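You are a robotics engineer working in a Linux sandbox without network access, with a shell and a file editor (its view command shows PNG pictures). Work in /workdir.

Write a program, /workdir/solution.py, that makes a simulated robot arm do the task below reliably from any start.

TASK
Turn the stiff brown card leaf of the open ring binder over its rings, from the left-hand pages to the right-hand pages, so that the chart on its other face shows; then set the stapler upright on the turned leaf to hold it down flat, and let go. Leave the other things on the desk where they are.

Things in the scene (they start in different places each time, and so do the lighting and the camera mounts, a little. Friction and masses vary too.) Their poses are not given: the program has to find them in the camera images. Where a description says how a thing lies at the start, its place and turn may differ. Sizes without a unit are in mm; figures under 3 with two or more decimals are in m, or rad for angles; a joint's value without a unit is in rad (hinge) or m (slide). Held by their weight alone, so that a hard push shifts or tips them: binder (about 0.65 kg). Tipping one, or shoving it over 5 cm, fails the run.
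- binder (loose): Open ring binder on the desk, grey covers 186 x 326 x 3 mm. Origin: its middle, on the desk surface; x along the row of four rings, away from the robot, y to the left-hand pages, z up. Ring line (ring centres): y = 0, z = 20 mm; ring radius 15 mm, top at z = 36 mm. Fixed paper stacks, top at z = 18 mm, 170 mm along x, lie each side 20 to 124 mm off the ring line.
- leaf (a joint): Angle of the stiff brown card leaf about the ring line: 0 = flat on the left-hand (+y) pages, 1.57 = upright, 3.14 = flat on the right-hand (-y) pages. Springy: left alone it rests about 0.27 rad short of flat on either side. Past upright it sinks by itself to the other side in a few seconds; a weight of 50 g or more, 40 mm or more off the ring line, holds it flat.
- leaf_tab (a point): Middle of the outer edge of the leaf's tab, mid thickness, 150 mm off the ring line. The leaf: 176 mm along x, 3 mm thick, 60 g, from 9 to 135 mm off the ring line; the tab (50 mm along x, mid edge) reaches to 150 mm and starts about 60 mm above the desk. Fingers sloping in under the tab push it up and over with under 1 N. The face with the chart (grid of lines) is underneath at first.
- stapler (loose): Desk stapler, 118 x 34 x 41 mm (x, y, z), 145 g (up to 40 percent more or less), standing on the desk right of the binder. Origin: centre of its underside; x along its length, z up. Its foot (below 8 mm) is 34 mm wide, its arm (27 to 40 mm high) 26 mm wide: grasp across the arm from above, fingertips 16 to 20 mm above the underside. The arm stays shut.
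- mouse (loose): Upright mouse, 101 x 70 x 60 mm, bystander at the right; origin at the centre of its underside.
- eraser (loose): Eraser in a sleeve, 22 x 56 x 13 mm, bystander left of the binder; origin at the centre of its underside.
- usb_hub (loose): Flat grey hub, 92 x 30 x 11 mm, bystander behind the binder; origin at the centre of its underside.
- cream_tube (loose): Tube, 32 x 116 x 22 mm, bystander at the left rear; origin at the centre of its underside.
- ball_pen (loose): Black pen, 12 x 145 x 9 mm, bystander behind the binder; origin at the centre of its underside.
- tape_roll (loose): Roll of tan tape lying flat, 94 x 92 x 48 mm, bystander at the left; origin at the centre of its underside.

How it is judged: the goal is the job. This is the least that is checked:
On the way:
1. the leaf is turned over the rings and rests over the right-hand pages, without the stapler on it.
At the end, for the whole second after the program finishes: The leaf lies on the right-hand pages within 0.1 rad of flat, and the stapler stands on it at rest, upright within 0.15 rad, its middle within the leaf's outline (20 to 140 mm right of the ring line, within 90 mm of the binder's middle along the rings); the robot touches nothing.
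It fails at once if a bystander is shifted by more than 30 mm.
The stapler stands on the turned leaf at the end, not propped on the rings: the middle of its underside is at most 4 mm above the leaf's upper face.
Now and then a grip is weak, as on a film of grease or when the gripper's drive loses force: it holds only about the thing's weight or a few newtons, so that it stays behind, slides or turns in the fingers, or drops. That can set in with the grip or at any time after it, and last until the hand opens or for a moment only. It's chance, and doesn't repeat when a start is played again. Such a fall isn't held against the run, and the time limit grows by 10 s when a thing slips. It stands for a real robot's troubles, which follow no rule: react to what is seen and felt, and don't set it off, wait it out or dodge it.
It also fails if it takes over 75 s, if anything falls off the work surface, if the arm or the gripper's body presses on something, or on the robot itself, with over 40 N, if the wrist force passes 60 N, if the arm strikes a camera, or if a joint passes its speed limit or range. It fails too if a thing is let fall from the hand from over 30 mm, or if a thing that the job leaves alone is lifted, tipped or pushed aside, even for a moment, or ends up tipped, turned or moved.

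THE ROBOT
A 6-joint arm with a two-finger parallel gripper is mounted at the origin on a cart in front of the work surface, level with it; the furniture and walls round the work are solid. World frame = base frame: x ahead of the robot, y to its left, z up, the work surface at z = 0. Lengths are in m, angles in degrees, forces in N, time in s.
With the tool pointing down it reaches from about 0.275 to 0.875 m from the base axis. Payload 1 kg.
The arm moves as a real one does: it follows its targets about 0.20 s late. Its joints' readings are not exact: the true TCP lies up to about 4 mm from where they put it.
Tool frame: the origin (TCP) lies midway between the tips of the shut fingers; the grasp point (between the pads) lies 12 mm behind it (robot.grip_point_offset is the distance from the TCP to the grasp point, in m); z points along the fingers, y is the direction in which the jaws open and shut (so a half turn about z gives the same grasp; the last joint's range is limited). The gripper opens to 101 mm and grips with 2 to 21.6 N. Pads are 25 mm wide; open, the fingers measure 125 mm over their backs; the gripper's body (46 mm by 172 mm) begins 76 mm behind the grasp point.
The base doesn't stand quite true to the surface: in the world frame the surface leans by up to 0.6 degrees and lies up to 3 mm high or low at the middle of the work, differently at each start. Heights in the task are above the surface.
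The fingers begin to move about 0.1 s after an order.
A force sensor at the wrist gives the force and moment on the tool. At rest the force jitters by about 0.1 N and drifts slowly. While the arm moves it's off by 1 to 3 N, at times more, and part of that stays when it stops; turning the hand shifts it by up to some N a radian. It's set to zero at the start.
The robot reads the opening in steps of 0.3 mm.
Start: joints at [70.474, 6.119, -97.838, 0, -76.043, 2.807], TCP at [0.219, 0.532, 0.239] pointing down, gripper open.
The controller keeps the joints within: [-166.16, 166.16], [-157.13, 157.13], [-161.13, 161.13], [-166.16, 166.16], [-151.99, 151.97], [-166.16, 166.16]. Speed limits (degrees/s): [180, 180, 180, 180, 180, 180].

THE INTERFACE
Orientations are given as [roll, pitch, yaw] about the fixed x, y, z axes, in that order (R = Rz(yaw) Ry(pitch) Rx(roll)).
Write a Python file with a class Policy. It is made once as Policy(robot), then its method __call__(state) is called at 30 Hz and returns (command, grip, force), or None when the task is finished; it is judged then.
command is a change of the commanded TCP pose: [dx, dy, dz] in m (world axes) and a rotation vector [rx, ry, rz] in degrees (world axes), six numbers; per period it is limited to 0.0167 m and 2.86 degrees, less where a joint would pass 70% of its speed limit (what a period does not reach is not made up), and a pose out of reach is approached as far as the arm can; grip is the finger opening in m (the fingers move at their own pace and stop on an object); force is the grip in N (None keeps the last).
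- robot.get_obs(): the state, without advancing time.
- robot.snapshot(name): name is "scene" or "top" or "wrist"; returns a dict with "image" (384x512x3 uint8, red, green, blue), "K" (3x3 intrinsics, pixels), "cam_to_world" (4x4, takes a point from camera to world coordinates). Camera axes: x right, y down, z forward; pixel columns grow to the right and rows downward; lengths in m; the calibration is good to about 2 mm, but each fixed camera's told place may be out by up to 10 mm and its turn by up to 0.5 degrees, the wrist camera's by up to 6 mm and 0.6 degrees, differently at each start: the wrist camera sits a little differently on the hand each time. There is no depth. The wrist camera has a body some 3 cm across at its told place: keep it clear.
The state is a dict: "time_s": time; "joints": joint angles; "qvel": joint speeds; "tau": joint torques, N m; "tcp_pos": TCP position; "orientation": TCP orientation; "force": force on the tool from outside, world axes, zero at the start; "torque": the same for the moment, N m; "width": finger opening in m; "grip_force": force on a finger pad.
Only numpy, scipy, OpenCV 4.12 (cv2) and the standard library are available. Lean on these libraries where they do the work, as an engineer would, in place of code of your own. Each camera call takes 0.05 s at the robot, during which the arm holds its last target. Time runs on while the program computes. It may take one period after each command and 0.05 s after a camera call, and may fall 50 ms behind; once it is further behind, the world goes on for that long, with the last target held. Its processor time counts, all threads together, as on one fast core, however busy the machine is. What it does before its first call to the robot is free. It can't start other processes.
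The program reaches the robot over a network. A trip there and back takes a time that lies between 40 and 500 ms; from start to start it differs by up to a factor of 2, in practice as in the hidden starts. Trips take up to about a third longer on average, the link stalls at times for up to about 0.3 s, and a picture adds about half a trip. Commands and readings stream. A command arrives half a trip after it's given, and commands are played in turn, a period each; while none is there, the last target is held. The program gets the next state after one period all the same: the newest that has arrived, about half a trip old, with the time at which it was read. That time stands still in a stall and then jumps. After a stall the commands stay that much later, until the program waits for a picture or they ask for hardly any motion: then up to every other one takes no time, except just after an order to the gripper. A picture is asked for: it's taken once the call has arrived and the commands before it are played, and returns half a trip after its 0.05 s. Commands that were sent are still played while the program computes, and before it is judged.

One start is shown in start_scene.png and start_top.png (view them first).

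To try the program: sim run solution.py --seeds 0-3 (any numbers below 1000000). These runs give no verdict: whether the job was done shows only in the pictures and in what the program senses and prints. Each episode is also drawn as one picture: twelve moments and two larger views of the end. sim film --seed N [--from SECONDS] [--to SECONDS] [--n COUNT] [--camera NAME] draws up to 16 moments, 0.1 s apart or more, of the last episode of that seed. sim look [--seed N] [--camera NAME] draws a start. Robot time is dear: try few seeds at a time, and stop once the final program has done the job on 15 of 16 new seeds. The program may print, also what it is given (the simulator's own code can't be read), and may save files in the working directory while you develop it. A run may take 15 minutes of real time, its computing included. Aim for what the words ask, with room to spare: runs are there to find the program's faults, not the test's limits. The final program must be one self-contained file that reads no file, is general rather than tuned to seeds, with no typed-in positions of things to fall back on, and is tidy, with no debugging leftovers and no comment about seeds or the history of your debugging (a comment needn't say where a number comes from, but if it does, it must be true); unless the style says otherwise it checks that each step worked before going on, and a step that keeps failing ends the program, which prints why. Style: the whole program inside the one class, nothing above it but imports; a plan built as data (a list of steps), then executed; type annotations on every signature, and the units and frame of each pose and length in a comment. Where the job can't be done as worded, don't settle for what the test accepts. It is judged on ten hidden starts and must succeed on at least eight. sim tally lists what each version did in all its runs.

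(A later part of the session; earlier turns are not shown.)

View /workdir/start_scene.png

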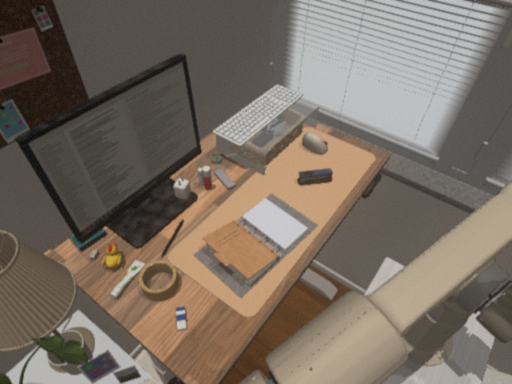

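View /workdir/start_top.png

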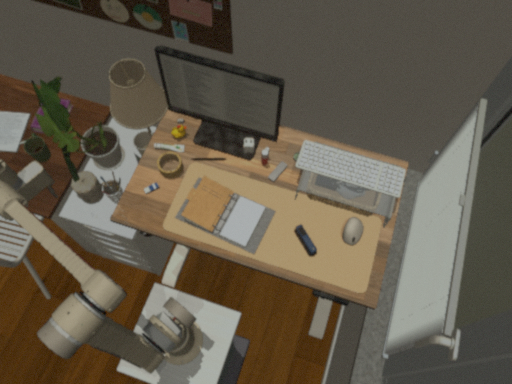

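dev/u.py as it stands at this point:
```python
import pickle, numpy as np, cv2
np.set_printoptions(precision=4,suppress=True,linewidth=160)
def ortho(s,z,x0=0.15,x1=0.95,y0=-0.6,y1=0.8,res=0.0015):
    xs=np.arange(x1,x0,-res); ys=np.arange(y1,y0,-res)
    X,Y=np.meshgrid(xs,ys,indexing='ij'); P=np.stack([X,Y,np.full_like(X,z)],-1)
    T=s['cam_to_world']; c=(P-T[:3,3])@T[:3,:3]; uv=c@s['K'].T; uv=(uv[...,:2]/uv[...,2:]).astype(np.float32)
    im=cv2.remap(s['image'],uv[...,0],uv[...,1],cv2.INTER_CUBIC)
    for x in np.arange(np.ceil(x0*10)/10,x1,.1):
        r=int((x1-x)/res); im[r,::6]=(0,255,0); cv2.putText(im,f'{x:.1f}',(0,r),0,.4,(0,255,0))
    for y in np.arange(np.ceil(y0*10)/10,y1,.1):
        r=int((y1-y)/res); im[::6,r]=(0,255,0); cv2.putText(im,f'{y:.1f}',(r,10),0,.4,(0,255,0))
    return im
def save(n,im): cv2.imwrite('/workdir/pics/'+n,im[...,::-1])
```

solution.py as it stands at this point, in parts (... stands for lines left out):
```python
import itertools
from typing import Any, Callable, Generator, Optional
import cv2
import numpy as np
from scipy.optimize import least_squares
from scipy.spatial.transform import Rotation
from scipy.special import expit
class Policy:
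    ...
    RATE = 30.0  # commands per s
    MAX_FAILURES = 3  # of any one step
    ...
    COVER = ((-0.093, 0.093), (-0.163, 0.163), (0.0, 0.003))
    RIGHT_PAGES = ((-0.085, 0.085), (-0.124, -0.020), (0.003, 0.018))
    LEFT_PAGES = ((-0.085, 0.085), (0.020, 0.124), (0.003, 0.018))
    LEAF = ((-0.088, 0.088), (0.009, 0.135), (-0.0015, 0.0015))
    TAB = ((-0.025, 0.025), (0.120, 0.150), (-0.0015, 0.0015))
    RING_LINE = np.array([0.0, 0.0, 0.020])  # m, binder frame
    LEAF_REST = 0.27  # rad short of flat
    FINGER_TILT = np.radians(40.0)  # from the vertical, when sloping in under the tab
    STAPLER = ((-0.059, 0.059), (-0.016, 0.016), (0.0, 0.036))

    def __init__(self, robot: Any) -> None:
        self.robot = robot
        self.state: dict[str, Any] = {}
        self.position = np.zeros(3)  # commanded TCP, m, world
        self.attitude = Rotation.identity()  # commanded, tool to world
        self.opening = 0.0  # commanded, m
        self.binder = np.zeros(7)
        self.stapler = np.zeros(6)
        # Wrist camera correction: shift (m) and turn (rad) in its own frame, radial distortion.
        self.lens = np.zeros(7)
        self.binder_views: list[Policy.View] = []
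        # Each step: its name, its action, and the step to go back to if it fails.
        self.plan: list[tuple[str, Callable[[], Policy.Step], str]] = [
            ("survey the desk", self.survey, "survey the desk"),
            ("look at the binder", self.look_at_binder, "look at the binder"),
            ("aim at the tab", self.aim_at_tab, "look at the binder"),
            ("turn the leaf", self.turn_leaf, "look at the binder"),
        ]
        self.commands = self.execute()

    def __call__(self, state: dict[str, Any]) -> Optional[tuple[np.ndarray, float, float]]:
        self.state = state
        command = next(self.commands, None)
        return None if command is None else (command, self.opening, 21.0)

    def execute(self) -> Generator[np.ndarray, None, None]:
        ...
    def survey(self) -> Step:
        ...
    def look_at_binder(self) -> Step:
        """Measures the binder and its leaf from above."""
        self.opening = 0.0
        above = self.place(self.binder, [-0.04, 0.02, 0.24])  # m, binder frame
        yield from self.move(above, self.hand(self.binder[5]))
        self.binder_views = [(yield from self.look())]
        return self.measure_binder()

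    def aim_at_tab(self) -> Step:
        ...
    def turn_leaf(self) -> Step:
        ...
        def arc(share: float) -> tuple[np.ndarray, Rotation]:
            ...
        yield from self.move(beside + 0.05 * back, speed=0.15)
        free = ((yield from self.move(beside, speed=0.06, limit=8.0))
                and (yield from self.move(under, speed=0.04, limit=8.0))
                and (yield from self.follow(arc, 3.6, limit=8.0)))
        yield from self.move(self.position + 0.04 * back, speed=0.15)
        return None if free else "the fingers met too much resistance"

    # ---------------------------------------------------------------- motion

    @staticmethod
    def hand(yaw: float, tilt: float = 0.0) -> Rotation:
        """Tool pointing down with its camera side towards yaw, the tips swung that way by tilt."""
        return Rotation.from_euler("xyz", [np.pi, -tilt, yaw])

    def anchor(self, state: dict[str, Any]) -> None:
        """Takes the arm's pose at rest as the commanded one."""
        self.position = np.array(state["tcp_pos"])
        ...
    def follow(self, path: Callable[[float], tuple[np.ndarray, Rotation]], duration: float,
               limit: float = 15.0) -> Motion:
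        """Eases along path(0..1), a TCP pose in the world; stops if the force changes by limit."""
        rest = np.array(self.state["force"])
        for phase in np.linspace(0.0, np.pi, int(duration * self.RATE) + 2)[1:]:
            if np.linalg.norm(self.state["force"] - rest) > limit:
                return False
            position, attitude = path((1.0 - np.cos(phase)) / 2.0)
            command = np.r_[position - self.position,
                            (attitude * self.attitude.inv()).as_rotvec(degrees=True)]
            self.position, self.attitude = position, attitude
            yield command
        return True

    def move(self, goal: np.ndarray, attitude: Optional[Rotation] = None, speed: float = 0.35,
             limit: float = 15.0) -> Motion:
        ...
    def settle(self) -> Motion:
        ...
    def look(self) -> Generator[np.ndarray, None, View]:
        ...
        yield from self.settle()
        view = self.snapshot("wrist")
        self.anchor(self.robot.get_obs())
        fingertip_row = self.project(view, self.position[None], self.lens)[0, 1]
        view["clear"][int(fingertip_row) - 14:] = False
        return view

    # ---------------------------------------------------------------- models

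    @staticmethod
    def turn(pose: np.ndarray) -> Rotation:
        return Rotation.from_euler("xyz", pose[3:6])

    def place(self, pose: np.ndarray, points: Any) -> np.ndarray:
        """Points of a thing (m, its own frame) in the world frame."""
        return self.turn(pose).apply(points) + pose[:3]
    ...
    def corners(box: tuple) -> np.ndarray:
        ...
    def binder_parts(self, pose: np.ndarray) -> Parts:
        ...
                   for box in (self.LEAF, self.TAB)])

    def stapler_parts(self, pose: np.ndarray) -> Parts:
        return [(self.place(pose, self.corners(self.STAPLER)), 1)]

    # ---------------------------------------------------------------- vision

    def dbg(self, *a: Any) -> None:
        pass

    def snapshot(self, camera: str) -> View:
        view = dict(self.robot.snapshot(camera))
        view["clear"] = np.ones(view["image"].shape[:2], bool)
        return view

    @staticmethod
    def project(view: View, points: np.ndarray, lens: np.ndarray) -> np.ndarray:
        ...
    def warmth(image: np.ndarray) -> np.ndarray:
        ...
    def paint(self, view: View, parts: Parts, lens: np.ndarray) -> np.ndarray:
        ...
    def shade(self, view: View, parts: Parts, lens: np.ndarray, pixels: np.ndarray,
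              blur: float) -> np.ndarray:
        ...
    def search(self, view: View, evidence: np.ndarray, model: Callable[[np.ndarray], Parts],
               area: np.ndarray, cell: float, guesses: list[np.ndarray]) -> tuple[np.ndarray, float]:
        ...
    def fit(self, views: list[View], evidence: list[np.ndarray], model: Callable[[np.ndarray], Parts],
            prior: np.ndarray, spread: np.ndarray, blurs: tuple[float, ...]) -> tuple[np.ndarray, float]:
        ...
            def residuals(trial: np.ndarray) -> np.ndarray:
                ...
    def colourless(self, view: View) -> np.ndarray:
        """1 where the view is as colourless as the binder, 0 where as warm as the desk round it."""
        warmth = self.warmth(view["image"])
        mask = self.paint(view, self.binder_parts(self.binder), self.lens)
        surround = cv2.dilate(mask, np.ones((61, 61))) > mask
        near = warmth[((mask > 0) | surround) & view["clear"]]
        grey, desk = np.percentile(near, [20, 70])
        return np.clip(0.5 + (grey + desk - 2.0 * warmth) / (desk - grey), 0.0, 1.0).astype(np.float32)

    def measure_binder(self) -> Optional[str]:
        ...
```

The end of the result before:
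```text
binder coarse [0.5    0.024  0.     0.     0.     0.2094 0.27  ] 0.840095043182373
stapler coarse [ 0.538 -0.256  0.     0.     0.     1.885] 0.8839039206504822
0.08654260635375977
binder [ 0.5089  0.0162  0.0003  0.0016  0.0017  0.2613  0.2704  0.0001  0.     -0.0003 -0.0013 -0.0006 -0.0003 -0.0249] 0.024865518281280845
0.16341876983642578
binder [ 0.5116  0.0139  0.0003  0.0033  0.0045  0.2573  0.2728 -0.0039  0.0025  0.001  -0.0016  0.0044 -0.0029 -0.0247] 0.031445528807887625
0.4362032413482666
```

```bash
cd /workdir; python3 - <<'E'
import re
s=open('solution.py').read()
s=s.replace("    def dbg(self, *a: Any) -> None:\n        pass\n\n","")
s=re.sub(r" +self\.dbg\(.*\n","",s)
open('solution.py','w').write(s)
E
cat > dev/wrap.py <<'E'

import pickle, zlib
np.set_printoptions(precision=4,suppress=True,linewidth=200)
Base=Policy
class Policy(Base):
    def __init__(s,robot):
        super().__init__(robot); s.log=[]; s.pics=[]; s.fits=[]; s.step=''
        s.extra()
        s.plan=[(n,s.named(n,a),f) for n,a,f in s.plan]
    def extra(s): pass
    def named(s,n,a):
        def g():
            s.step=n; t=s.state['time_s']; k=len(s.log); f0=np.array(s.state['force'])
            r=yield from a()
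            F=max([np.linalg.norm(l[0]['force']-f0) for l in s.log[k:]]+[0])
            print(f"[{t:.1f}] {n}: dF {F:.1f} w {s.state['width']:.4f} j {np.round(s.state['joints'])}")
            return r
        return g
    def __call__(s,st):
        r=super().__call__(st); s.log.append((st,s.position.copy(),s.opening,s.step))
        if r is None or len(s.log)==1900:
            tag='%08x'%zlib.crc32(s.pics[0]['image'].tobytes()); print('tag',tag)
            pickle.dump((s.log,s.pics,s.fits),open(f'/workdir/data/r_{tag}.pkl','wb'))
        return r
    def snapshot(s,c):
        v=super().snapshot(c); v['name']=c; v['step']=s.step; v['idx']=len(s.pics); v['tcp']=(s.position.copy(),s.attitude.as_rotvec())
        v['binder']=s.binder.copy(); v['stapler']=s.stapler.copy(); v['lens']=s.lens.copy(); s.pics.append(v); return v
    def search(s,*a,**k):
        r=super().search(*a,**k); print('   search',r[0],round(r[1],2)); return r
    def fit(s,views,ev,model,*a,**k):
        r=super().fit(views,ev,model,*a,**k); print('   fit',r[0] if len(views)>1 and len(r[0])>13 else r[0][:-7],round(r[1],3))
        s.fits.append(([v['idx'] for v in views],model.__name__,r[0],r[1])); return r
E
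cat > dev/orbit.py <<'E'
    def extra(s): s.plan.append(('orbit',s.orbit,'orbit'))
    def orbit(s):
        yield from s.move(s.place(s.binder,[-.04,0,.24]),s.hand(s.binder[5]))
        yield from s.look(); yield from s.look()
        yaw=(s.stapler[5]+np.pi/2+.5)%np.pi-np.pi/2-.5; s.opening=.1
        c=np.r_[s.stapler[:2],0]
        h=s.hand(yaw); yield from s.move(c+[0,0,.15]+h.apply([-.05,0,0]),h); yield from s.look()
        yield from s.move(c+[0,0,.08]+h.apply([-.05,0,0]),h); yield from s.look()
        for y,t in ((0,0),(0,.6),(-1.2,.7)):
            h=s.hand(y,t); yield from s.move(c+[0,0,.02]+h.apply([-.035,0,-.14]),h); yield from s.look()
E
cat solution.py dev/wrap.py dev/orbit.py > dev/run.py; sim run dev/run.py --seeds 15
```

```text
seed 15: ran (29.62 s, 0.41 s of it while the program computed)
  peaks (forces smoothed over 0.04 s; joint_speed as a share of its limit): {'wrist_N': 1.22, 'joint_speed': 0.69}
  printed:
       search [ 0.484  -0.012   0.      0.      0.     -0.2793  0.27  ] 0.74
       search [ 0.459 -0.286  0.     0.     0.     1.885] 0.91
    [0.0] survey the desk: dF 0.0 w 0.1007 j [ 70.   6. -99.   0. -76.   3.]
       fit [ 0.4866 -0.0131  0.0004  0.0055  0.0018 -0.2499  0.3359] 0.039
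    [0.0] look at the binder: dF 3.3 w 0.0005 j [   7.  -12. -114.   -0.  -77.   23.]
       fit [ 0.4869 -0.0154  0.      0.0077  0.0037 -0.251   0.2906 -0.003  -0.0004  0.0013 -0.0053 -0.0012 -0.0016 -0.0199] 0.053
    [4.1] aim at the tab: dF 3.1 w 0.0005 j [ 37.  26. -96. -31. -85. 137.]
    [6.9] turn the leaf: dF 2.0 w 0.0005 j [  16.    8. -124.  -42.  -68.  129.]
    [14.1] orbit: dF 3.3 w 0.0999 j [ -14.  -28. -152.  -40.  -30.   61.]
    27.8 s: done.
    tag 64872f68
seed 15 drawn, picture: /workdir/pics/film_4_15.png
1 run
```

```bash
cd /workdir; cat > dev/show.py <<'E'
from u import *; import sys; sys.path.insert(0,'..'); from solution import Policy
P=Policy(None)
log,pics,fits=pickle.load(open(f'../data/r_{sys.argv[1]}.pkl','rb'))
sc=float(sys.argv[2]) if len(sys.argv)>2 else 1
ims=[cv2.resize(p['image'],None,fx=sc,fy=sc,interpolation=cv2.INTER_CUBIC) for p in pics]
for idx,m,x,r in fits:
    k=idx[-1]
    for pts,val in getattr(P,m)(x[:-7]):
        cv2.polylines(ims[k],[cv2.convexHull(np.round((P.project(pics[k],pts,x[-7:])+.5)*sc-.5).astype(np.int32))],True,(0,255,0),1)
for i,p in zip(ims,pics): cv2.putText(i,f"{p['idx']} {p['step']}",(5,15),0,.5,(255,255,0))
if len(sys.argv)>3: ims=[ims[int(k)] for k in sys.argv[3].split(',')]
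n=3 if sc<1.3 else 2
while len(ims)%n: ims.append(ims[0]*0)
save('a.png',np.vstack([np.hstack(ims[i:i+n]) for i in range(0,len(ims),n)]))
E
cd dev; python3 show.py 64872f68; sim film --seed 15 --from 7 --to 15 --n 12
```

View /workdir/pics/a.png

View /workdir/pics/film_4_15.png

```text
picture: /workdir/dev/pics/part_0_15.png
```

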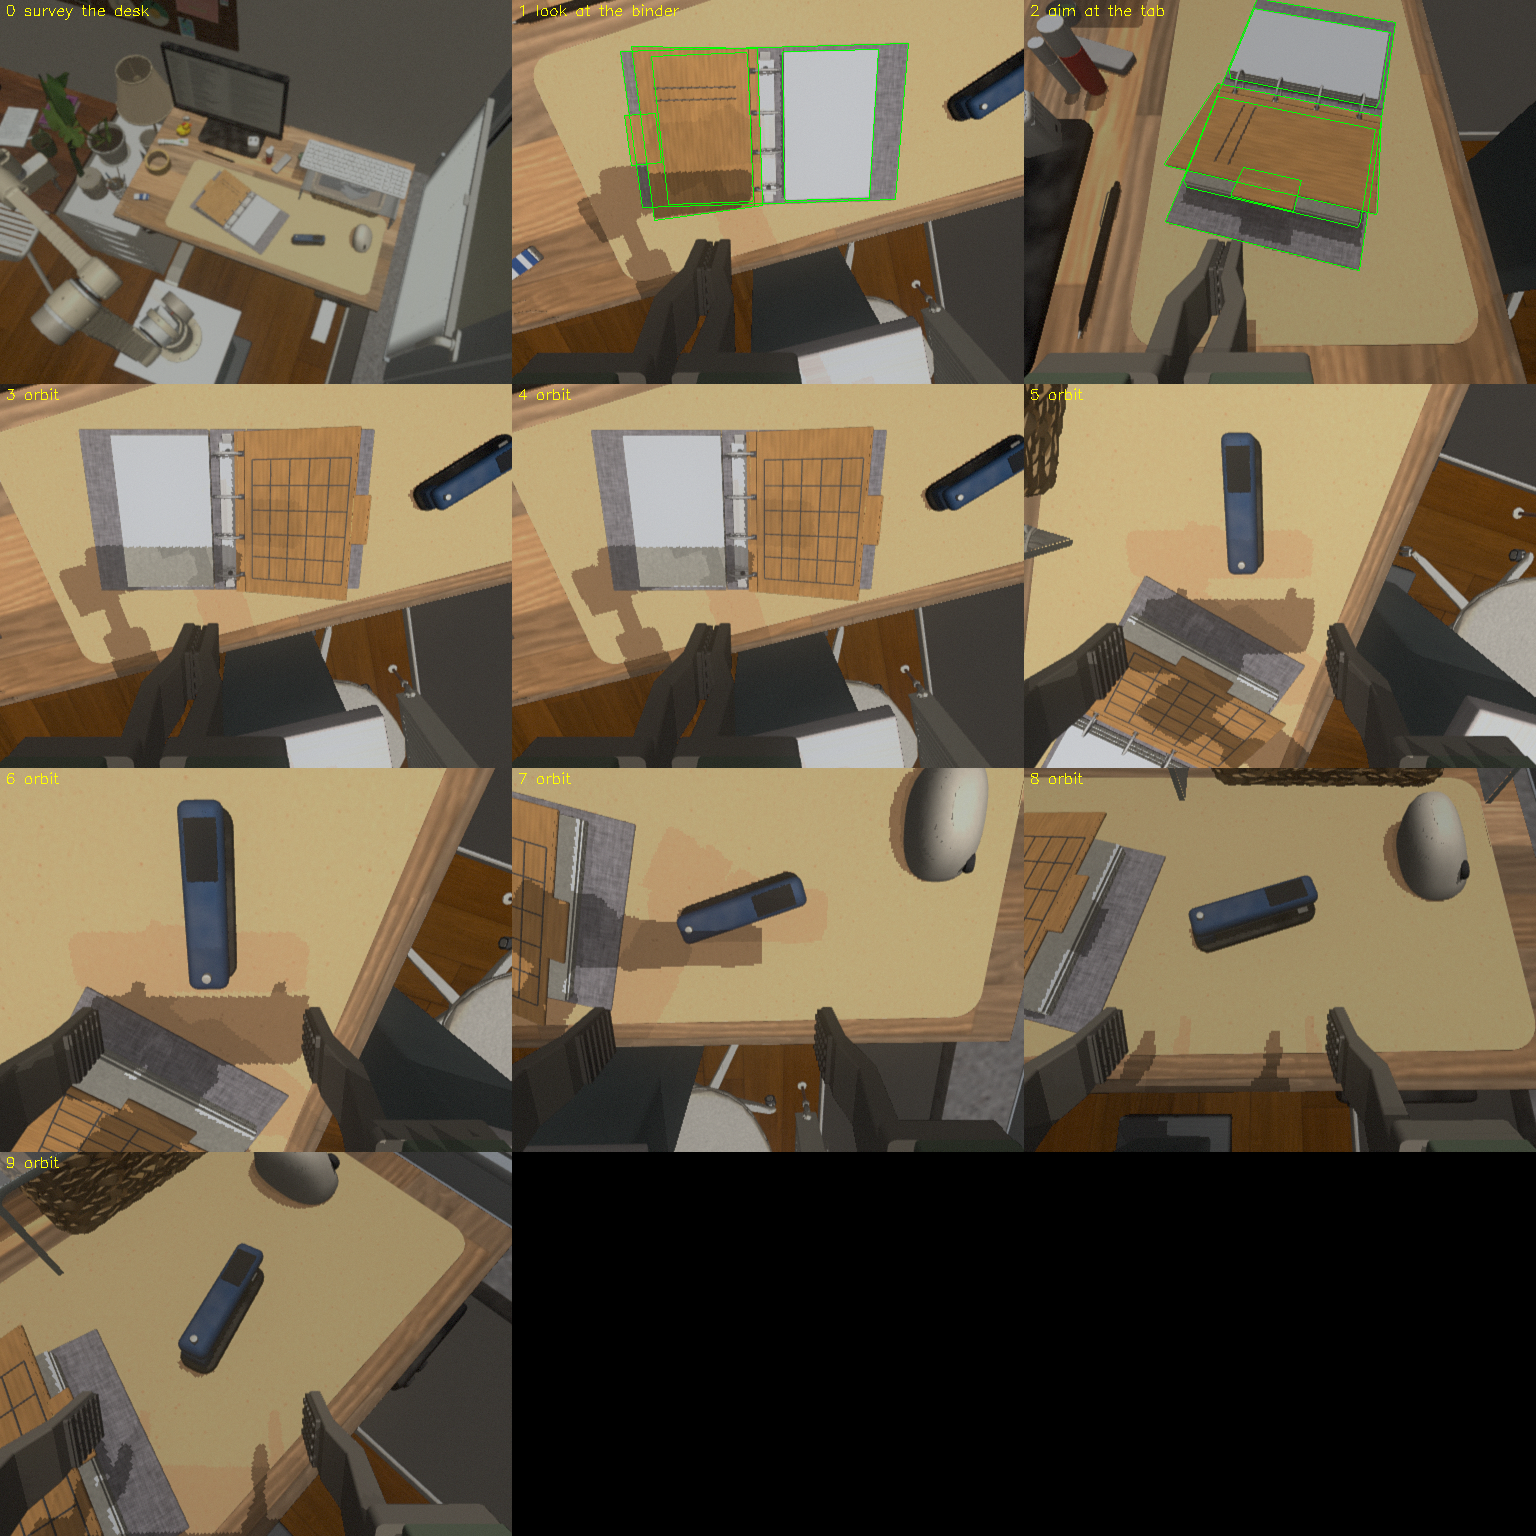

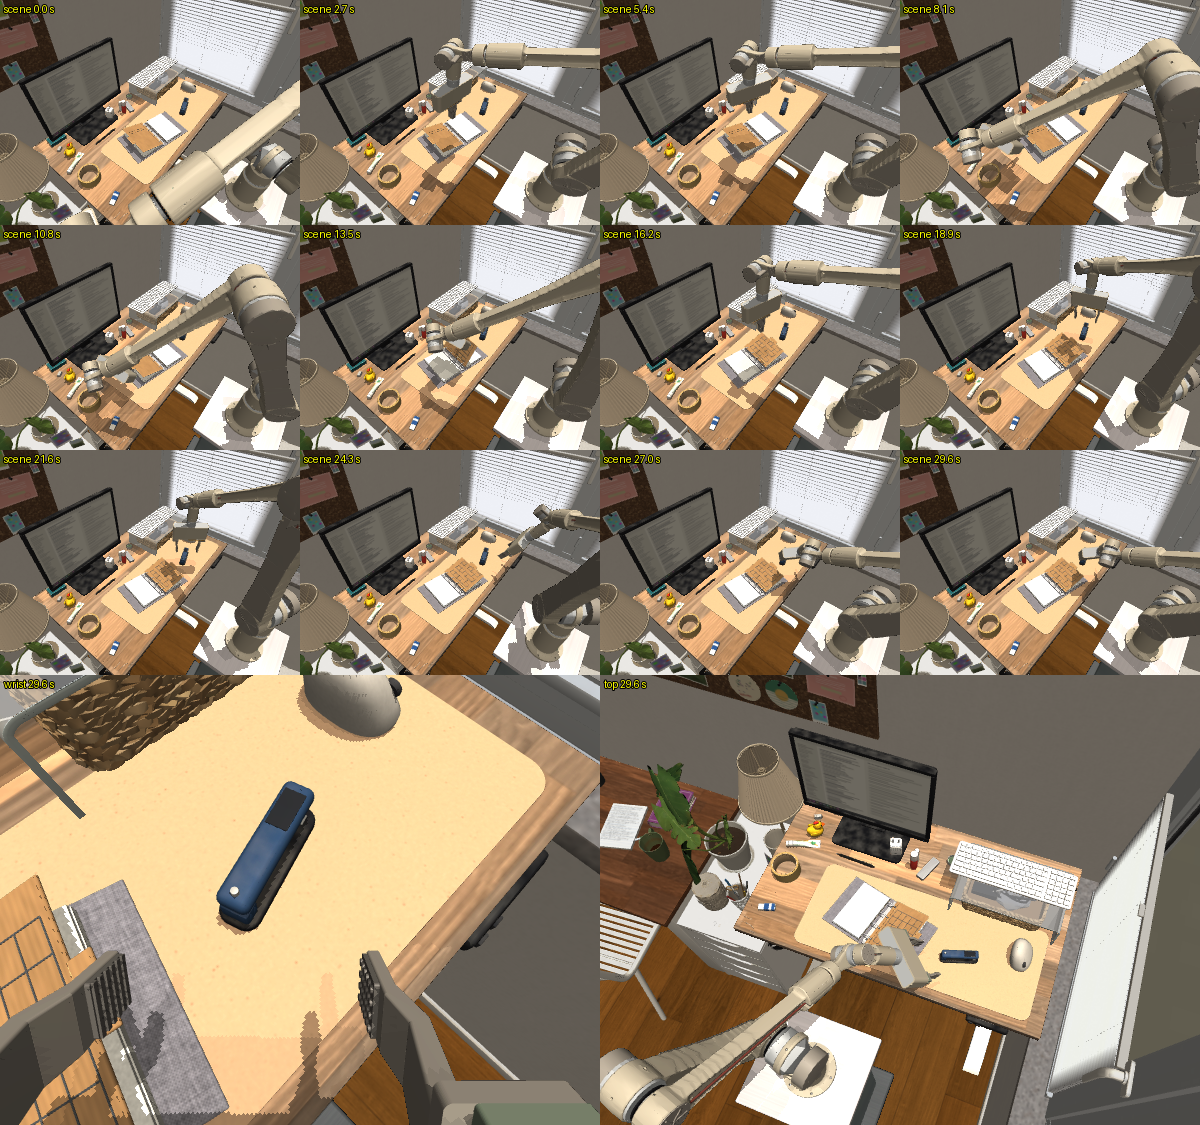

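```bash
cd /workdir/dev; rm -rf pics; cat > t3.py <<'E'
from u import *; import sys; sys.path.insert(0,'..'); from solution import Policy
log,pics,fits=pickle.load(open('../data/r_64872f68.pkl','rb'))
P=Policy(None); lens=fits[-1][2][-7:]; P.lens=lens
def slab(l,w,c,z): return [(sx*a,sy*b,zz) for sx in(-1,1) for sy in(-1,1) for a,b in((l,w-c),(l-c,w)) for zz in z]
def model(p):
    return [(P.place(p,slab(p[6],p[7],p[8],(0,.008))+slab(p[9],p[10],p[11],(.027,p[12]))),1)]
V=pics[5:10]; E=[]
for v in V:
    w=P.warmth(v['image']); r=v['image'][...,0]; ref=np.percentile(r[:230],70)
    E.append((np.clip((.18-w)/.1,0,1)*(r<.5*ref)).astype(np.float32))
prior=np.r_[.459,-.286,0,0,0,1.885,.059,.017,.005,.058,.013,.004,.039,lens]
for sz in (.003,0):
  sp=np.r_[.02,.02,sz,.01,.01,.1,[.002]*7,np.zeros(7)]
  x,r=P.fit(V,E,model,prior,sp,(10,4,1.5,1)); print(x,r)
for v,e in zip(V,E):
    s=np.r_[.02,.02,.01,.03,.03,.1,np.zeros(14)]
    print(P.fit([v],[e],model,x,s,(4,1.5))[0][:6])
ims=[]
for v in V:
    c=P.project(v,x[None,:3]+[0,0,.02],lens)[0].astype(int); im=cv2.resize(v['image'],None,fx=3,fy=3,interpolation=cv2.INTER_CUBIC)
    cv2.polylines(im,[cv2.convexHull(np.round((P.project(v,model(x)[0][0],lens)+.5)*3-.5).astype(np.int32))],True,(0,255,0),1)
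    ims.append(cv2.getRectSubPix(im,(450,620),(3.*c[0],3.*c[1])))
save('a.png',np.vstack([np.hstack(ims[:3]),np.hstack(ims[3:]+[ims[0]*0])]))
im=pics[7]['image']
for n,(u,v) in dict(cover=(100,120),coversh=(85,175),mat=(300,50),matsh=(220,185),leaf=(10,100),blue=(215,150),blue2=(195,168),black=(262,132)).items(): print(n,im[v-1:v+2,u-1:u+2].mean((0,1)))
E
python3 t3.py
```

View /workdir/pics/a.png

```text
[ 0.4643 -0.2916 -0.004   0.0377 -0.0013  1.8987  0.0559  0.0131  0.0067  0.057   0.0137  0.0049  0.0331 -0.003  -0.0004  0.0013 -0.0053 -0.0012 -0.0016
 -0.0199] 0.14463518282141988
[ 0.4641 -0.2916  0.      0.0473 -0.0022  1.8982  0.0566  0.0133  0.0068  0.0569  0.0137  0.005   0.0293 -0.003  -0.0004  0.0013 -0.0053 -0.0012 -0.0016
 -0.0199] 0.14627959705233914
[ 0.4652 -0.2914 -0.0019  0.0335 -0.0043  1.8958]
[ 0.464  -0.2924  0.0004  0.0712 -0.0113  1.8969]
[ 0.4628 -0.2898 -0.0029  0.0513 -0.0139  1.8973]
[ 0.4639 -0.2902  0.0005  0.0166 -0.048   1.9257]
[ 0.4636 -0.2915 -0.0005  0.0274 -0.0005  1.9021]
cover [131.7778 126.     127.8889]
coversh [77.6667 73.     73.7778]
mat [188.3333 166.3333 120.    ]
matsh [133.4444 104.5556  74.4444]
leaf [123.8889  96.4444  66.8889]
blue [63.6667 73.5556 90.2222]
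blue2 [44.7778 43.2222 44.8889]
black [50.5556 46.6667 41.5556]
```

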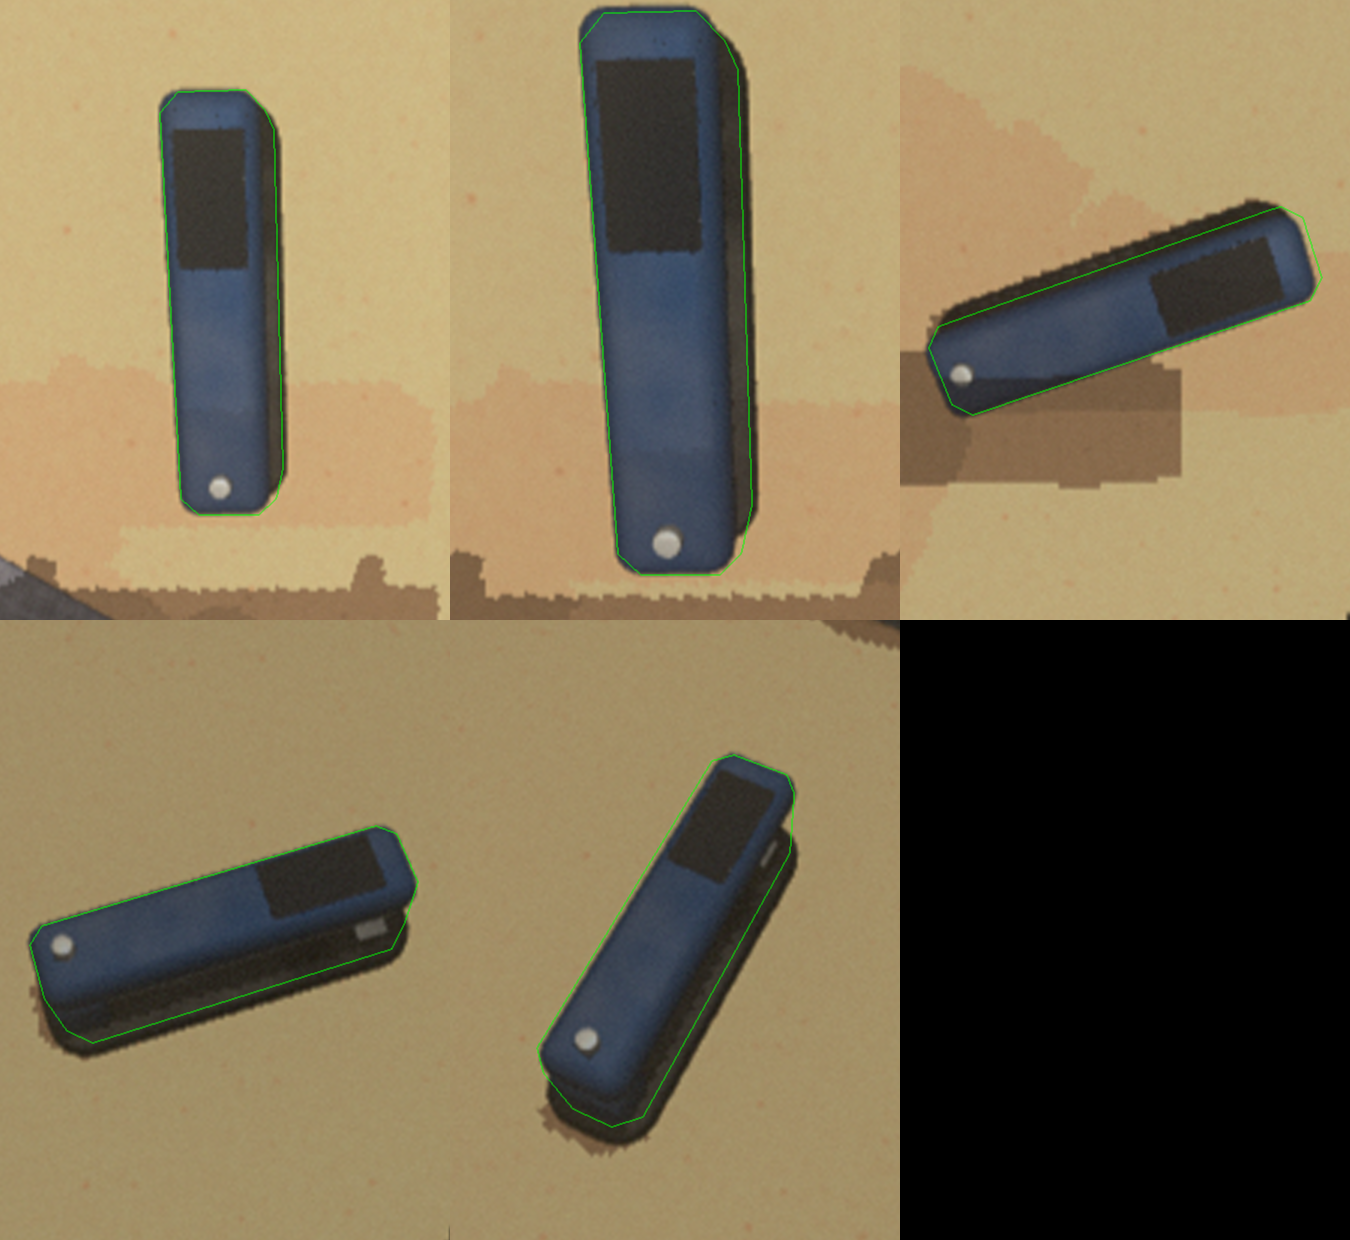

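```bash
cd /workdir/dev; sed -i 's|E.append(.*|E.append(np.clip(.5+(.65-r/ref-1.5*w)/.3,0,1).astype(np.float32))|' t3.py; python3 t3.py
```

View /workdir/pics/a.png

```text
[ 0.4653 -0.2911 -0.0078  0.0053 -0.0042  1.8971  0.0594  0.0156  0.0079  0.0573  0.0139  0.0052  0.0358 -0.003  -0.0004  0.0013 -0.0053 -0.0012 -0.0016
 -0.0199] 0.10010591810232247
[ 0.4651 -0.2911  0.      0.0084 -0.0092  1.8991  0.0596  0.0161  0.0085  0.0572  0.0138  0.005   0.0288 -0.003  -0.0004  0.0013 -0.0053 -0.0012 -0.0016
 -0.0199] 0.13045798265354377
[ 0.4662 -0.291  -0.0027 -0.002  -0.0061  1.8946]
[ 0.4656 -0.2917 -0.0004  0.0106 -0.0101  1.8957]
[ 0.4641 -0.2892 -0.0029 -0.0003 -0.0141  1.9001]
[ 0.4627 -0.291   0.0009  0.0797 -0.0383  1.915 ]
[ 0.4623 -0.29    0.0028  0.0132 -0.0276  1.9075]
cover [131.7778 126.     127.8889]
coversh [77.6667 73.     73.7778]
mat [188.3333 166.3333 120.    ]
matsh [133.4444 104.5556  74.4444]
leaf [123.8889  96.4444  66.8889]
blue [63.6667 73.5556 90.2222]
blue2 [44.7778 43.2222 44.8889]
black [50.5556 46.6667 41.5556]
```

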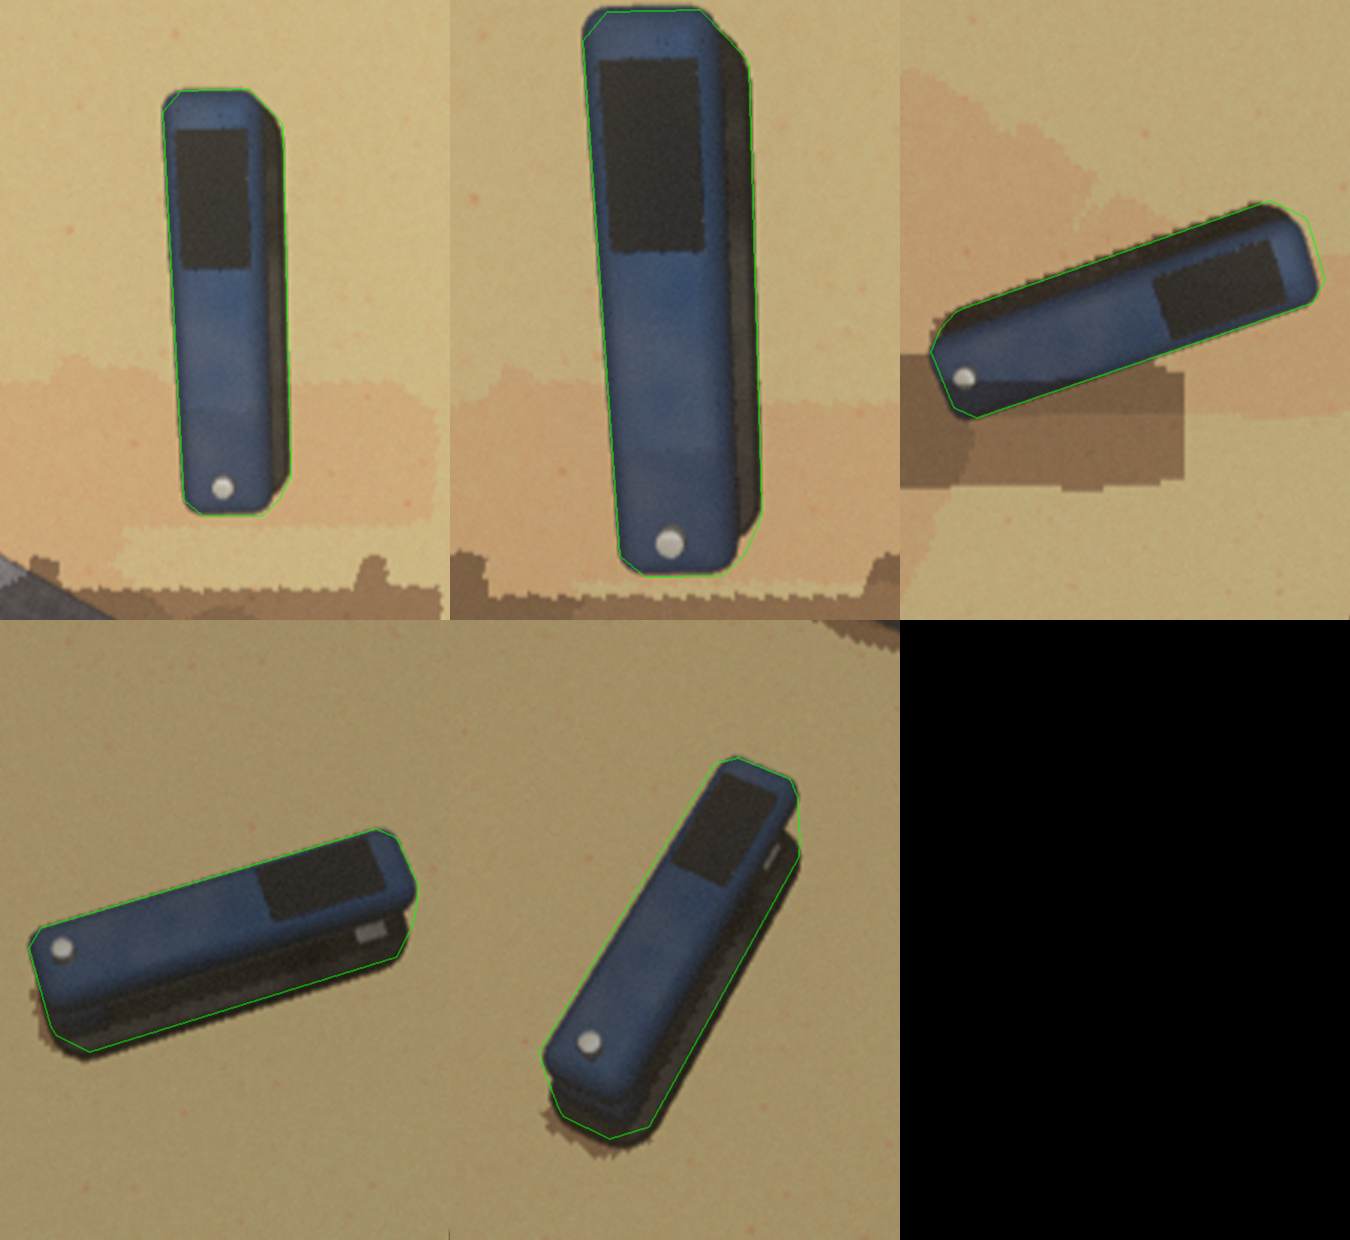

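```bash
cd /workdir; python3 - <<'E'
s=open('solution.py').read()
def rep(a,b):
    global s
    assert s.count(a)==1,a
    s=s.replace(a,b)
rep('''    STAPLER = ((-0.059, 0.059), (-0.016, 0.016), (0.0, 0.036))
''','''
    # The stapler's foot and arm, m, its own frame: half length, half width, chamfer, z range.
    STAPLER = ((0.059, 0.017, 0.008, (0.0, 0.008)), (0.057, 0.0138, 0.005, (0.027, 0.036)))
    HELD_WIDTHS = (0.020, 0.032)  # m: finger openings that mean the stapler's arm is held
    CLEAR_WIDTH = 0.052  # m: opening that clears the stapler
    GRIP_FORCE = 21.0  # N
    GRASP_HEIGHT = 0.018  # m: fingertips above the stapler's underside
    CARRY_HEIGHT = 0.078  # m: the stapler's underside above the desk, clear of the raised tab
    SEAT = np.array([0.0, -0.078, 0.0215])  # m, binder frame: the stapler's place on the flat leaf
''')
rep('''        self.binder_views: list[Policy.View] = []
''','''        self.binder_views: list[Policy.View] = []
        self.grip_view: Optional[Policy.View] = None  # the stapler as gripped; None with an empty hand
''')
rep('''"look at the binder"),
        ]''','''"look at the binder"),
            ("check the leaf", self.check_leaf, "look at the binder"),
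            ("look at the stapler", self.look_at_stapler, "look at the stapler"),
            ("grasp the stapler", self.grasp_stapler, "look at the stapler"),
            ("lift the stapler", self.lift_stapler, "look at the stapler"),
            ("carry the stapler", self.carry_stapler, "look at the stapler"),
            ("set the stapler down", self.set_stapler_down, "look at the stapler"),
            ("check the result", self.check_result, "look at the stapler"),
        ]''')
rep("self.opening, 21.0)","self.opening, self.GRIP_FORCE)")
rep('''        self.opening = 0.0
        above = self.place(self.binder, [-0.04, 0.02, 0.24])  # m, binder frame
        yield from self.move(above, self.hand(self.binder[5]))
        self.binder_views = [(yield from self.look())]
        return self.measure_binder()
''','''        self.opening = 0.0
        self.binder[6] = self.LEAF_REST
        self.binder_views = [(yield from self.look_down_on_binder())]
        return self.measure_binder()
''')
rep('''    # ---------------------------------------------------------------- motion
''','''    def check_leaf(self) -> Step:
        """Watches the leaf until it has sunk to its rest over the right-hand pages."""
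        for _ in range(4):
            self.measure_leaf((yield from self.look_down_on_binder()))
            if self.binder[6] > np.pi - self.LEAF_REST - 0.15:
                return None
        return f"the leaf stays at {self.binder[6]:.2f} rad"

    def look_at_stapler(self) -> Step:
        """Measures the stapler from close above, from higher up first if it isn't where expected."""
        self.opening = self.CLEAR_WIDTH
        height = 0.16  # m: TCP above the desk
        for _ in range(3):
            expected, hand = self.stapler[:2].copy(), self.grasp_attitude()
            yield from self.move(np.r_[expected, height] + hand.apply([-0.05, 0.0, 0.0]), hand)
            found = self.measure_stapler((yield from self.look()))
            if found and height < 0.2 and np.linalg.norm(self.stapler[:2] - expected) < 0.035:
                return None
            height = 0.16 if found else 0.28
        return "the stapler is not seen standing"

    def grasp_stapler(self) -> Step:
        """Grips the stapler's arm across its middle."""
        hand = self.grasp_attitude()
        grasp = self.place(self.stapler, [0.0, 0.0, self.GRASP_HEIGHT])  # m, world
        yield from self.move(grasp + [0.0, 0.0, 0.05], hand, speed=0.2)
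        if not (yield from self.move(grasp, speed=0.07, limit=8.0)):
            yield from self.release()
            return "the fingers met something on the way down"
        yield from self.settle()
        yield from self.set_fingers(0.0)
        if not self.holding():
            width = self.state["width"]
            yield from self.release()
            return f"the fingers shut to {width * 1000:.0f} mm, not on the stapler's arm"
        self.grip_view = self.snapshot("wrist")
        return None

    def lift_stapler(self) -> Step:
        """Lifts the stapler; if it shifts in the fingers, puts it back for a fresh grip."""
        start = self.position
        top = self.binder[2] + self.CARRY_HEIGHT + self.GRASP_HEIGHT  # m, world z
        yield from self.move(np.r_[start[:2], top], speed=0.15)
        if (yield from self.grip_is_firm()):
            return None
        if self.holding():
            yield from self.touch_down(start[2], 0.035)
        yield from self.release()
        return "the stapler slipped"

    def carry_stapler(self) -> Step:
        """Carries the stapler over its seat, turning it along the rings late, away from the clutter."""
        start, first = self.position, self.attitude
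        goal = np.r_[self.place(self.binder, self.SEAT)[:2], start[2]]  # m, world
        swing = (self.hand(self.binder[5]) * first.inv()).as_rotvec()

        def path(share: float) -> tuple[np.ndarray, Rotation]:
            return start + share * (goal - start), Rotation.from_rotvec(share ** 2 * swing) * first

        duration = max(0.5, np.linalg.norm(goal - start) / 0.18, np.linalg.norm(swing) / 0.65)
        if (yield from self.follow(path, duration)):
            return None
        self.stapler[:2] = self.state["tcp_pos"][:2]
        self.stapler[5] = np.radians(self.state["orientation"][2])
        if self.holding():
            yield from self.touch_down(self.binder[2] + self.GRASP_HEIGHT, self.CARRY_HEIGHT)
        yield from self.release()
        return "the stapler dropped or met something"

    def set_stapler_down(self) -> Step:
        """Presses the leaf flat with the stapler and lets go."""
        self.stapler = np.r_[self.place(self.binder, self.SEAT), self.binder[3:6]]
        firm = yield from self.grip_is_firm()
        if self.holding():
            yield from self.touch_down(self.stapler[2] + self.GRASP_HEIGHT, 0.008 if firm else 0.035)
            yield from self.release()
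            return None
        yield from self.release()
        return "the stapler dropped"

    def check_result(self) -> Step:
        """Checks from above that the stapler stands well inside the leaf and the leaf is flat."""
        view = yield from self.look_down_on_binder()
        if not self.measure_stapler(view):
            return "the stapler is not seen standing"
        offset = self.in_binder_frame(self.stapler[:3]) - self.SEAT  # m
        if np.any(np.abs(offset) > [0.04, 0.025, 0.012]):
            return f"the stapler is {np.round(offset * 1000)} mm off its seat"
        hidden = cv2.dilate(self.paint(view, self.stapler_parts(self.stapler), self.lens), np.ones((9, 9)))
        view["clear"] &= hidden == 0
        self.measure_leaf(view)
        return None if self.binder[6] > np.pi - 0.1 else f"the leaf stays at {self.binder[6]:.2f} rad"

    # ---------------------------------------------------------------- the hand

    def grasp_attitude(self) -> Rotation:
        """Of the two grasps across the stapler, the one with the camera away from the robot."""
        ahead = (self.binder[5] + np.arctan2(self.stapler[1], self.stapler[0])) / 2
        return self.hand(ahead + (self.stapler[5] - ahead + np.pi / 2) % np.pi - np.pi / 2)

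    def holding(self) -> bool:
        return self.HELD_WIDTHS[0] < self.state["width"] < self.HELD_WIDTHS[1]

    def set_fingers(self, opening: float) -> Motion:
        """Orders an opening (m) and waits until the fingers have moved and stopped again."""
        self.opening = opening
        before = last = self.state["width"]
        began = changed = self.state["time_s"]
        while self.state["time_s"] < began + 2.5:
            yield np.zeros(6)
            width, now = self.state["width"], self.state["time_s"]
            if abs(width - last) > 0.0005:
                last, changed = width, now
            if abs(width - opening) < 0.002 or (abs(width - before) > 0.003 and now > changed + 0.25):
                return True
        return False

    def grip_is_firm(self) -> Motion:
        """True if the stapler still looks to the wrist camera as it did when it was gripped."""
        view = yield from self.look()
        if not self.holding():
            return False
        in_hand = np.r_[self.position - [0.0, 0.0, self.GRASP_HEIGHT], 0.0, 0.0,
                        self.attitude.as_euler("xyz")[2]]
        outline = self.paint(view, self.stapler_parts(in_hand), self.lens)
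        area = (cv2.dilate(outline, np.ones((15, 15))) > 0) & view["clear"]
        before, after = (self.stapler_coloured(each)[area] > 0.5 for each in (self.grip_view, view))
        return np.count_nonzero(before != after) < 0.12 * np.count_nonzero(before)

    def touch_down(self, height: float, doubt: float) -> Motion:
        """Lowers the TCP until the stapler lands, expected at height (m, world z) or doubt (m) above."""
        if self.position[2] > height + doubt:
            yield from self.move(np.r_[self.position[:2], height + doubt], speed=0.08, limit=8.0)
        yield from self.settle()
        rest = self.state["force"][2]
        while self.position[2] > height - 0.007 and self.holding():
            if self.state["force"][2] > rest + 3.0:
                # The commands ran ahead of the readings: go back to where the touch was felt.
                yield from self.move(np.r_[self.position[:2], self.state["tcp_pos"][2]], limit=np.inf)
                return True
            step = (0.006 if self.position[2] < height + 0.008 else 0.012) / self.RATE  # m
            self.position = self.position - [0.0, 0.0, step]
            yield np.array([0.0, 0.0, -step, 0.0, 0.0, 0.0])
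        return False

    def release(self) -> Motion:
        """Opens the fingers and withdraws them upwards."""
        self.grip_view = None
        yield from self.set_fingers(self.CLEAR_WIDTH)
        clear = max(self.position[2], self.binder[2] + 0.10)  # m, world z: above all on the binder
        return (yield from self.move(np.r_[self.position[:2], clear], speed=0.15, limit=np.inf))

    # ---------------------------------------------------------------- motion
''')
rep('''world; stops if the force changes by limit."""''','''world.

        Stops if the force changes by limit (N) or a gripped stapler is lost.
        """''')
rep('''            if np.linalg.norm(self.state["force"] - rest) > limit:
''','''            lost = self.grip_view is not None and not self.holding()
            if lost or np.linalg.norm(self.state["force"] - rest) > limit:
''')
rep('''    # ---------------------------------------------------------------- models
''','''    def look_down_on_binder(self) -> Generator[np.ndarray, None, View]:
        above = self.place(self.binder, [-0.04, 0.0, 0.24])  # m, binder frame
        yield from self.move(above, self.hand(self.binder[5]))
        return (yield from self.look())

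    # ---------------------------------------------------------------- models
''')
rep('''    @staticmethod
    def corners''','''    def in_binder_frame(self, points: np.ndarray) -> np.ndarray:
        """World points (m) in the binder's frame."""
        return self.turn(self.binder).inv().apply(points - self.binder[:3])

    @staticmethod
    def corners''')
rep('''        return [(self.place(pose, self.corners(self.STAPLER)), 1)]
''','''        """The hull of the stapler's foot and arm."""
        points = [self.corners(((-x, x), (-y, y), heights))
                  for length, width, chamfer, heights in self.STAPLER
                  for x, y in ((length, width - chamfer), (length - chamfer, width))]
        return [(self.place(pose, np.concatenate(points)), 1)]
''')
rep('''        return np.clip(0.5 + (grey + desk - 2.0 * warmth) / (desk - grey), 0.0, 1.0).astype(np.float32)
''','''        warm = np.maximum(cv2.dilate(warmth, np.ones((3, 3))), desk)  # the leaf is warmer still
        return np.clip(0.5 + (grey + warm - 2.0 * warmth) / (warm - grey), 0.0, 1.0).astype(np.float32)

    def stapler_coloured(self, view: View) -> np.ndarray:
        """1 where the view is black or dark blue, 0 on the desk and the binder, shadows included."""
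        red = view["image"][..., 0].astype(np.float32)
        tone = red / np.percentile(red[:len(red) // 2], 75) + 1.5 * self.warmth(view["image"])
        grey = cv2.dilate(self.paint(view, self.binder_parts(self.binder), self.lens), np.ones((5, 5)))
        evidence = np.clip(0.5 + (np.where(grey, 0.36, 0.65) - tone) / 0.25, 0.0, 1.0).astype(np.float32)
        return cv2.morphologyEx(evidence, cv2.MORPH_OPEN, np.ones((5, 5)))  # drops the chart's lines
''')
s+='''
    def measure_leaf(self, view: View) -> None:
        """Finds the leaf's angle, on either side, and follows any small shift of the binder."""
        evidence = self.colourless(view)

        def disagreement(angle: float) -> float:
            mask = self.paint(view, self.binder_parts(np.r_[self.binder[:6], angle]), self.lens)
            return np.abs(mask - evidence)[view["clear"]].mean()

        self.binder[6] = min(np.linspace(0.0, np.pi, 25), key=disagreement)
        spread = np.r_[0.005, 0.005, 0.003, 0.0, 0.0, 0.03, 0.1, np.zeros(7)]
        numbers, mismatch = self.fit([view], [evidence], self.binder_parts,
                                     np.r_[self.binder, self.lens], spread, (4.0, 1.5))
        if mismatch < 0.15:
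            self.binder[[0, 1, 6]] = numbers[[0, 1, 6]]

    def measure_stapler(self, view: View) -> bool:
        """Finds the stapler near where it was last known; False if it isn't seen standing."""
        evidence = self.stapler_coloured(view) * view["clear"]
        area = self.stapler[:2] + np.array([[-0.22, -0.22], [0.22, 0.22]])  # m, world
        guesses = [np.r_[0.0, 0.0, self.stapler[2], 0.0, 0.0, yaw] for yaw in np.radians(range(0, 180, 6))]
        pose, score = self.search(view, evidence, self.stapler_parts, area, 0.003, guesses)
        if score < 0.6:
            return False
        local = self.in_binder_frame(pose[:3])  # m
        if np.all(np.abs(local[:2]) < [0.12, 0.19]):  # on the binder, where it may lean
            local[2], spread = self.SEAT[2], [0.015, 0.015, 0.015, 0.03, 0.03, 0.1]
        else:
            local[2], spread = 0.0, [0.015, 0.015, 0.003, 0.0, 0.0, 0.1]
        pose[:3] = self.place(self.binder, local)
        numbers, mismatch = self.fit([view], [evidence], self.stapler_parts, np.r_[pose, self.lens],
                                     np.r_[spread, np.zeros(7)], (8.0, 3.0, 1.5))
        self.stapler = numbers[:6]
        return mismatch < 0.2
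'''
open('solution.py','w').write(s)
E
cat >> dev/wrap.py <<'E'
    def touch_down(s,h,d):
        k=len(s.log); r=yield from super().touch_down(h,d)
        print('   touch',r,'exp %.4f got %.4f'%(h,s.position[2])); return r
    def grip_is_firm(s):
        r=yield from super().grip_is_firm(); print('   firm',r); return r
E
cat > dev/desk.py <<'E'
    def grasp_stapler(s):
        grasp=s.place(s.stapler,[0,0,.018])
        yield from s.move(grasp+[0,0,.05],s.grasp_attitude(),speed=.2)
        yield from s.move(grasp-[0,0,.006],speed=.07); yield from s.settle()
        f=s.state['force'][2]
        while s.state['force'][2]<f+2.5 and s.position[2]>-.015:
            s.position=s.position-[0,0,.0001]; yield np.array([0,0,-.0001,0,0,0])
        loc=s.in_binder_frame(s.stapler[:3]); loc[2]=0
        print('   DESK',s.state['tcp_pos'][2],'stapler z',s.stapler[2],'plane',s.place(s.binder,loc)[2])
        yield from s.move(grasp,speed=.07,limit=99)
        return (yield from super().grasp_stapler())
E
cat solution.py dev/wrap.py dev/desk.py > dev/run.py; sim run dev/run.py --seeds 24
```

```text
seed 24: ran (46.44 s, 0.71 s of it while the program computed)
  peaks (forces smoothed over 0.04 s; joint_speed as a share of its limit): {'wrist_N': 29.2, 'joint_speed': 0.65}
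  printed:
       search [ 0.444 -0.028  0.     0.     0.     0.     0.27 ] 0.79
       search [ 0.545  -0.35    0.      0.      0.      1.9897] 0.92
    [0.0] survey the desk: dF 0.0 w 0.1007 j [ 70.   6. -99.   0. -76.   3.]
       fit [ 0.4646 -0.0358 -0.0015  0.0084 -0.0028  0.0142  0.3037] 0.032
    [0.0] look at the binder: dF 4.1 w 0.0005 j [   1.  -19. -120.   -0.  -78.    1.]
       fit [ 0.4596 -0.0387 -0.0012  0.0089  0.0004  0.0099  0.2883 -0.0045 -0.0047  0.0029  0.0045 -0.0011 -0.0035  0.0029] 0.054
    [4.2] aim at the tab: dF 3.2 w 0.0005 j [  40.   17. -108.  -30.  -84.  140.]
    [7.1] turn the leaf: dF 2.8 w 0.0005 j [  15.    5. -126.  -43.  -67.  127.]
       fit [ 0.4603 -0.0386  0.003   0.0089  0.0004  0.0098  2.8913] 0.109
    [14.2] check the leaf: dF 3.0 w 0.0005 j [  -2.  -16. -119.   -0.  -78.   -2.]
       search [ 0.559  -0.363   0.      0.      0.      1.9897] 0.91
       fit [ 0.5602 -0.3626 -0.0113  0.      0.      1.9991] 0.068
    [16.7] look at the stapler: dF 3.0 w 0.0519 j [-27.  14. -98.  -0. -68.  38.]
       DESK 0.014304904837367544 stapler z -0.011309023123218579 plane -0.004096100594823417
    [18.9] grasp the stapler: dF 29.6 w 0.0519 j [-31.  27. -91.   0. -62.  35.]
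    25.0 s: 'grasp the stapler' failed: the fingers met something on the way down
       search [ 0.5592 -0.3606 -0.0113  0.      0.      1.9897] 0.94
       fit [ 0.5599 -0.3624 -0.0098  0.      0.      1.9954] 0.061
    [25.0] look at the stapler: dF 3.7 w 0.0519 j [-28.  16. -95.   0. -69.  38.]
       DESK 0.014313296121849513 stapler z -0.009810308593690508 plane -0.0040936963294258815
    [25.9] grasp the stapler: dF 26.8 w 0.0260 j [-30.  31. -92.   0. -56.  35.]
       firm True
    [34.3] lift the stapler: dF 10.1 w 0.0260 j [-30.  25. -91.   0. -64.  35.]
    [35.8] carry the stapler: dF 3.6 w 0.0260 j [ -13.    2. -118.    0.  -60.   -2.]
       firm True
       touch True exp 0.0376 got 0.0384
    [37.8] set the stapler down: dF 8.9 w 0.0519 j [ -11.    3. -121.    0.  -56.  -11.]
       search [ 0.4631 -0.1178  0.0196  0.      0.      0.    ] 0.9
       fit [ 0.4624 -0.1174  0.0147 -0.0222 -0.0157  0.015 ] 0.033
       fit [ 0.4595 -0.0387 -0.0003  0.0089  0.0004  0.0107  3.1355] 0.027
    [43.3] check the result: dF 3.8 w 0.0519 j [  -2.  -16. -119.   -0.  -77.   -2.]
    44.7 s: done.
    tag 4b97a5e3
seed 24 drawn, picture: /workdir/pics/film_5_24.png
1 run
```

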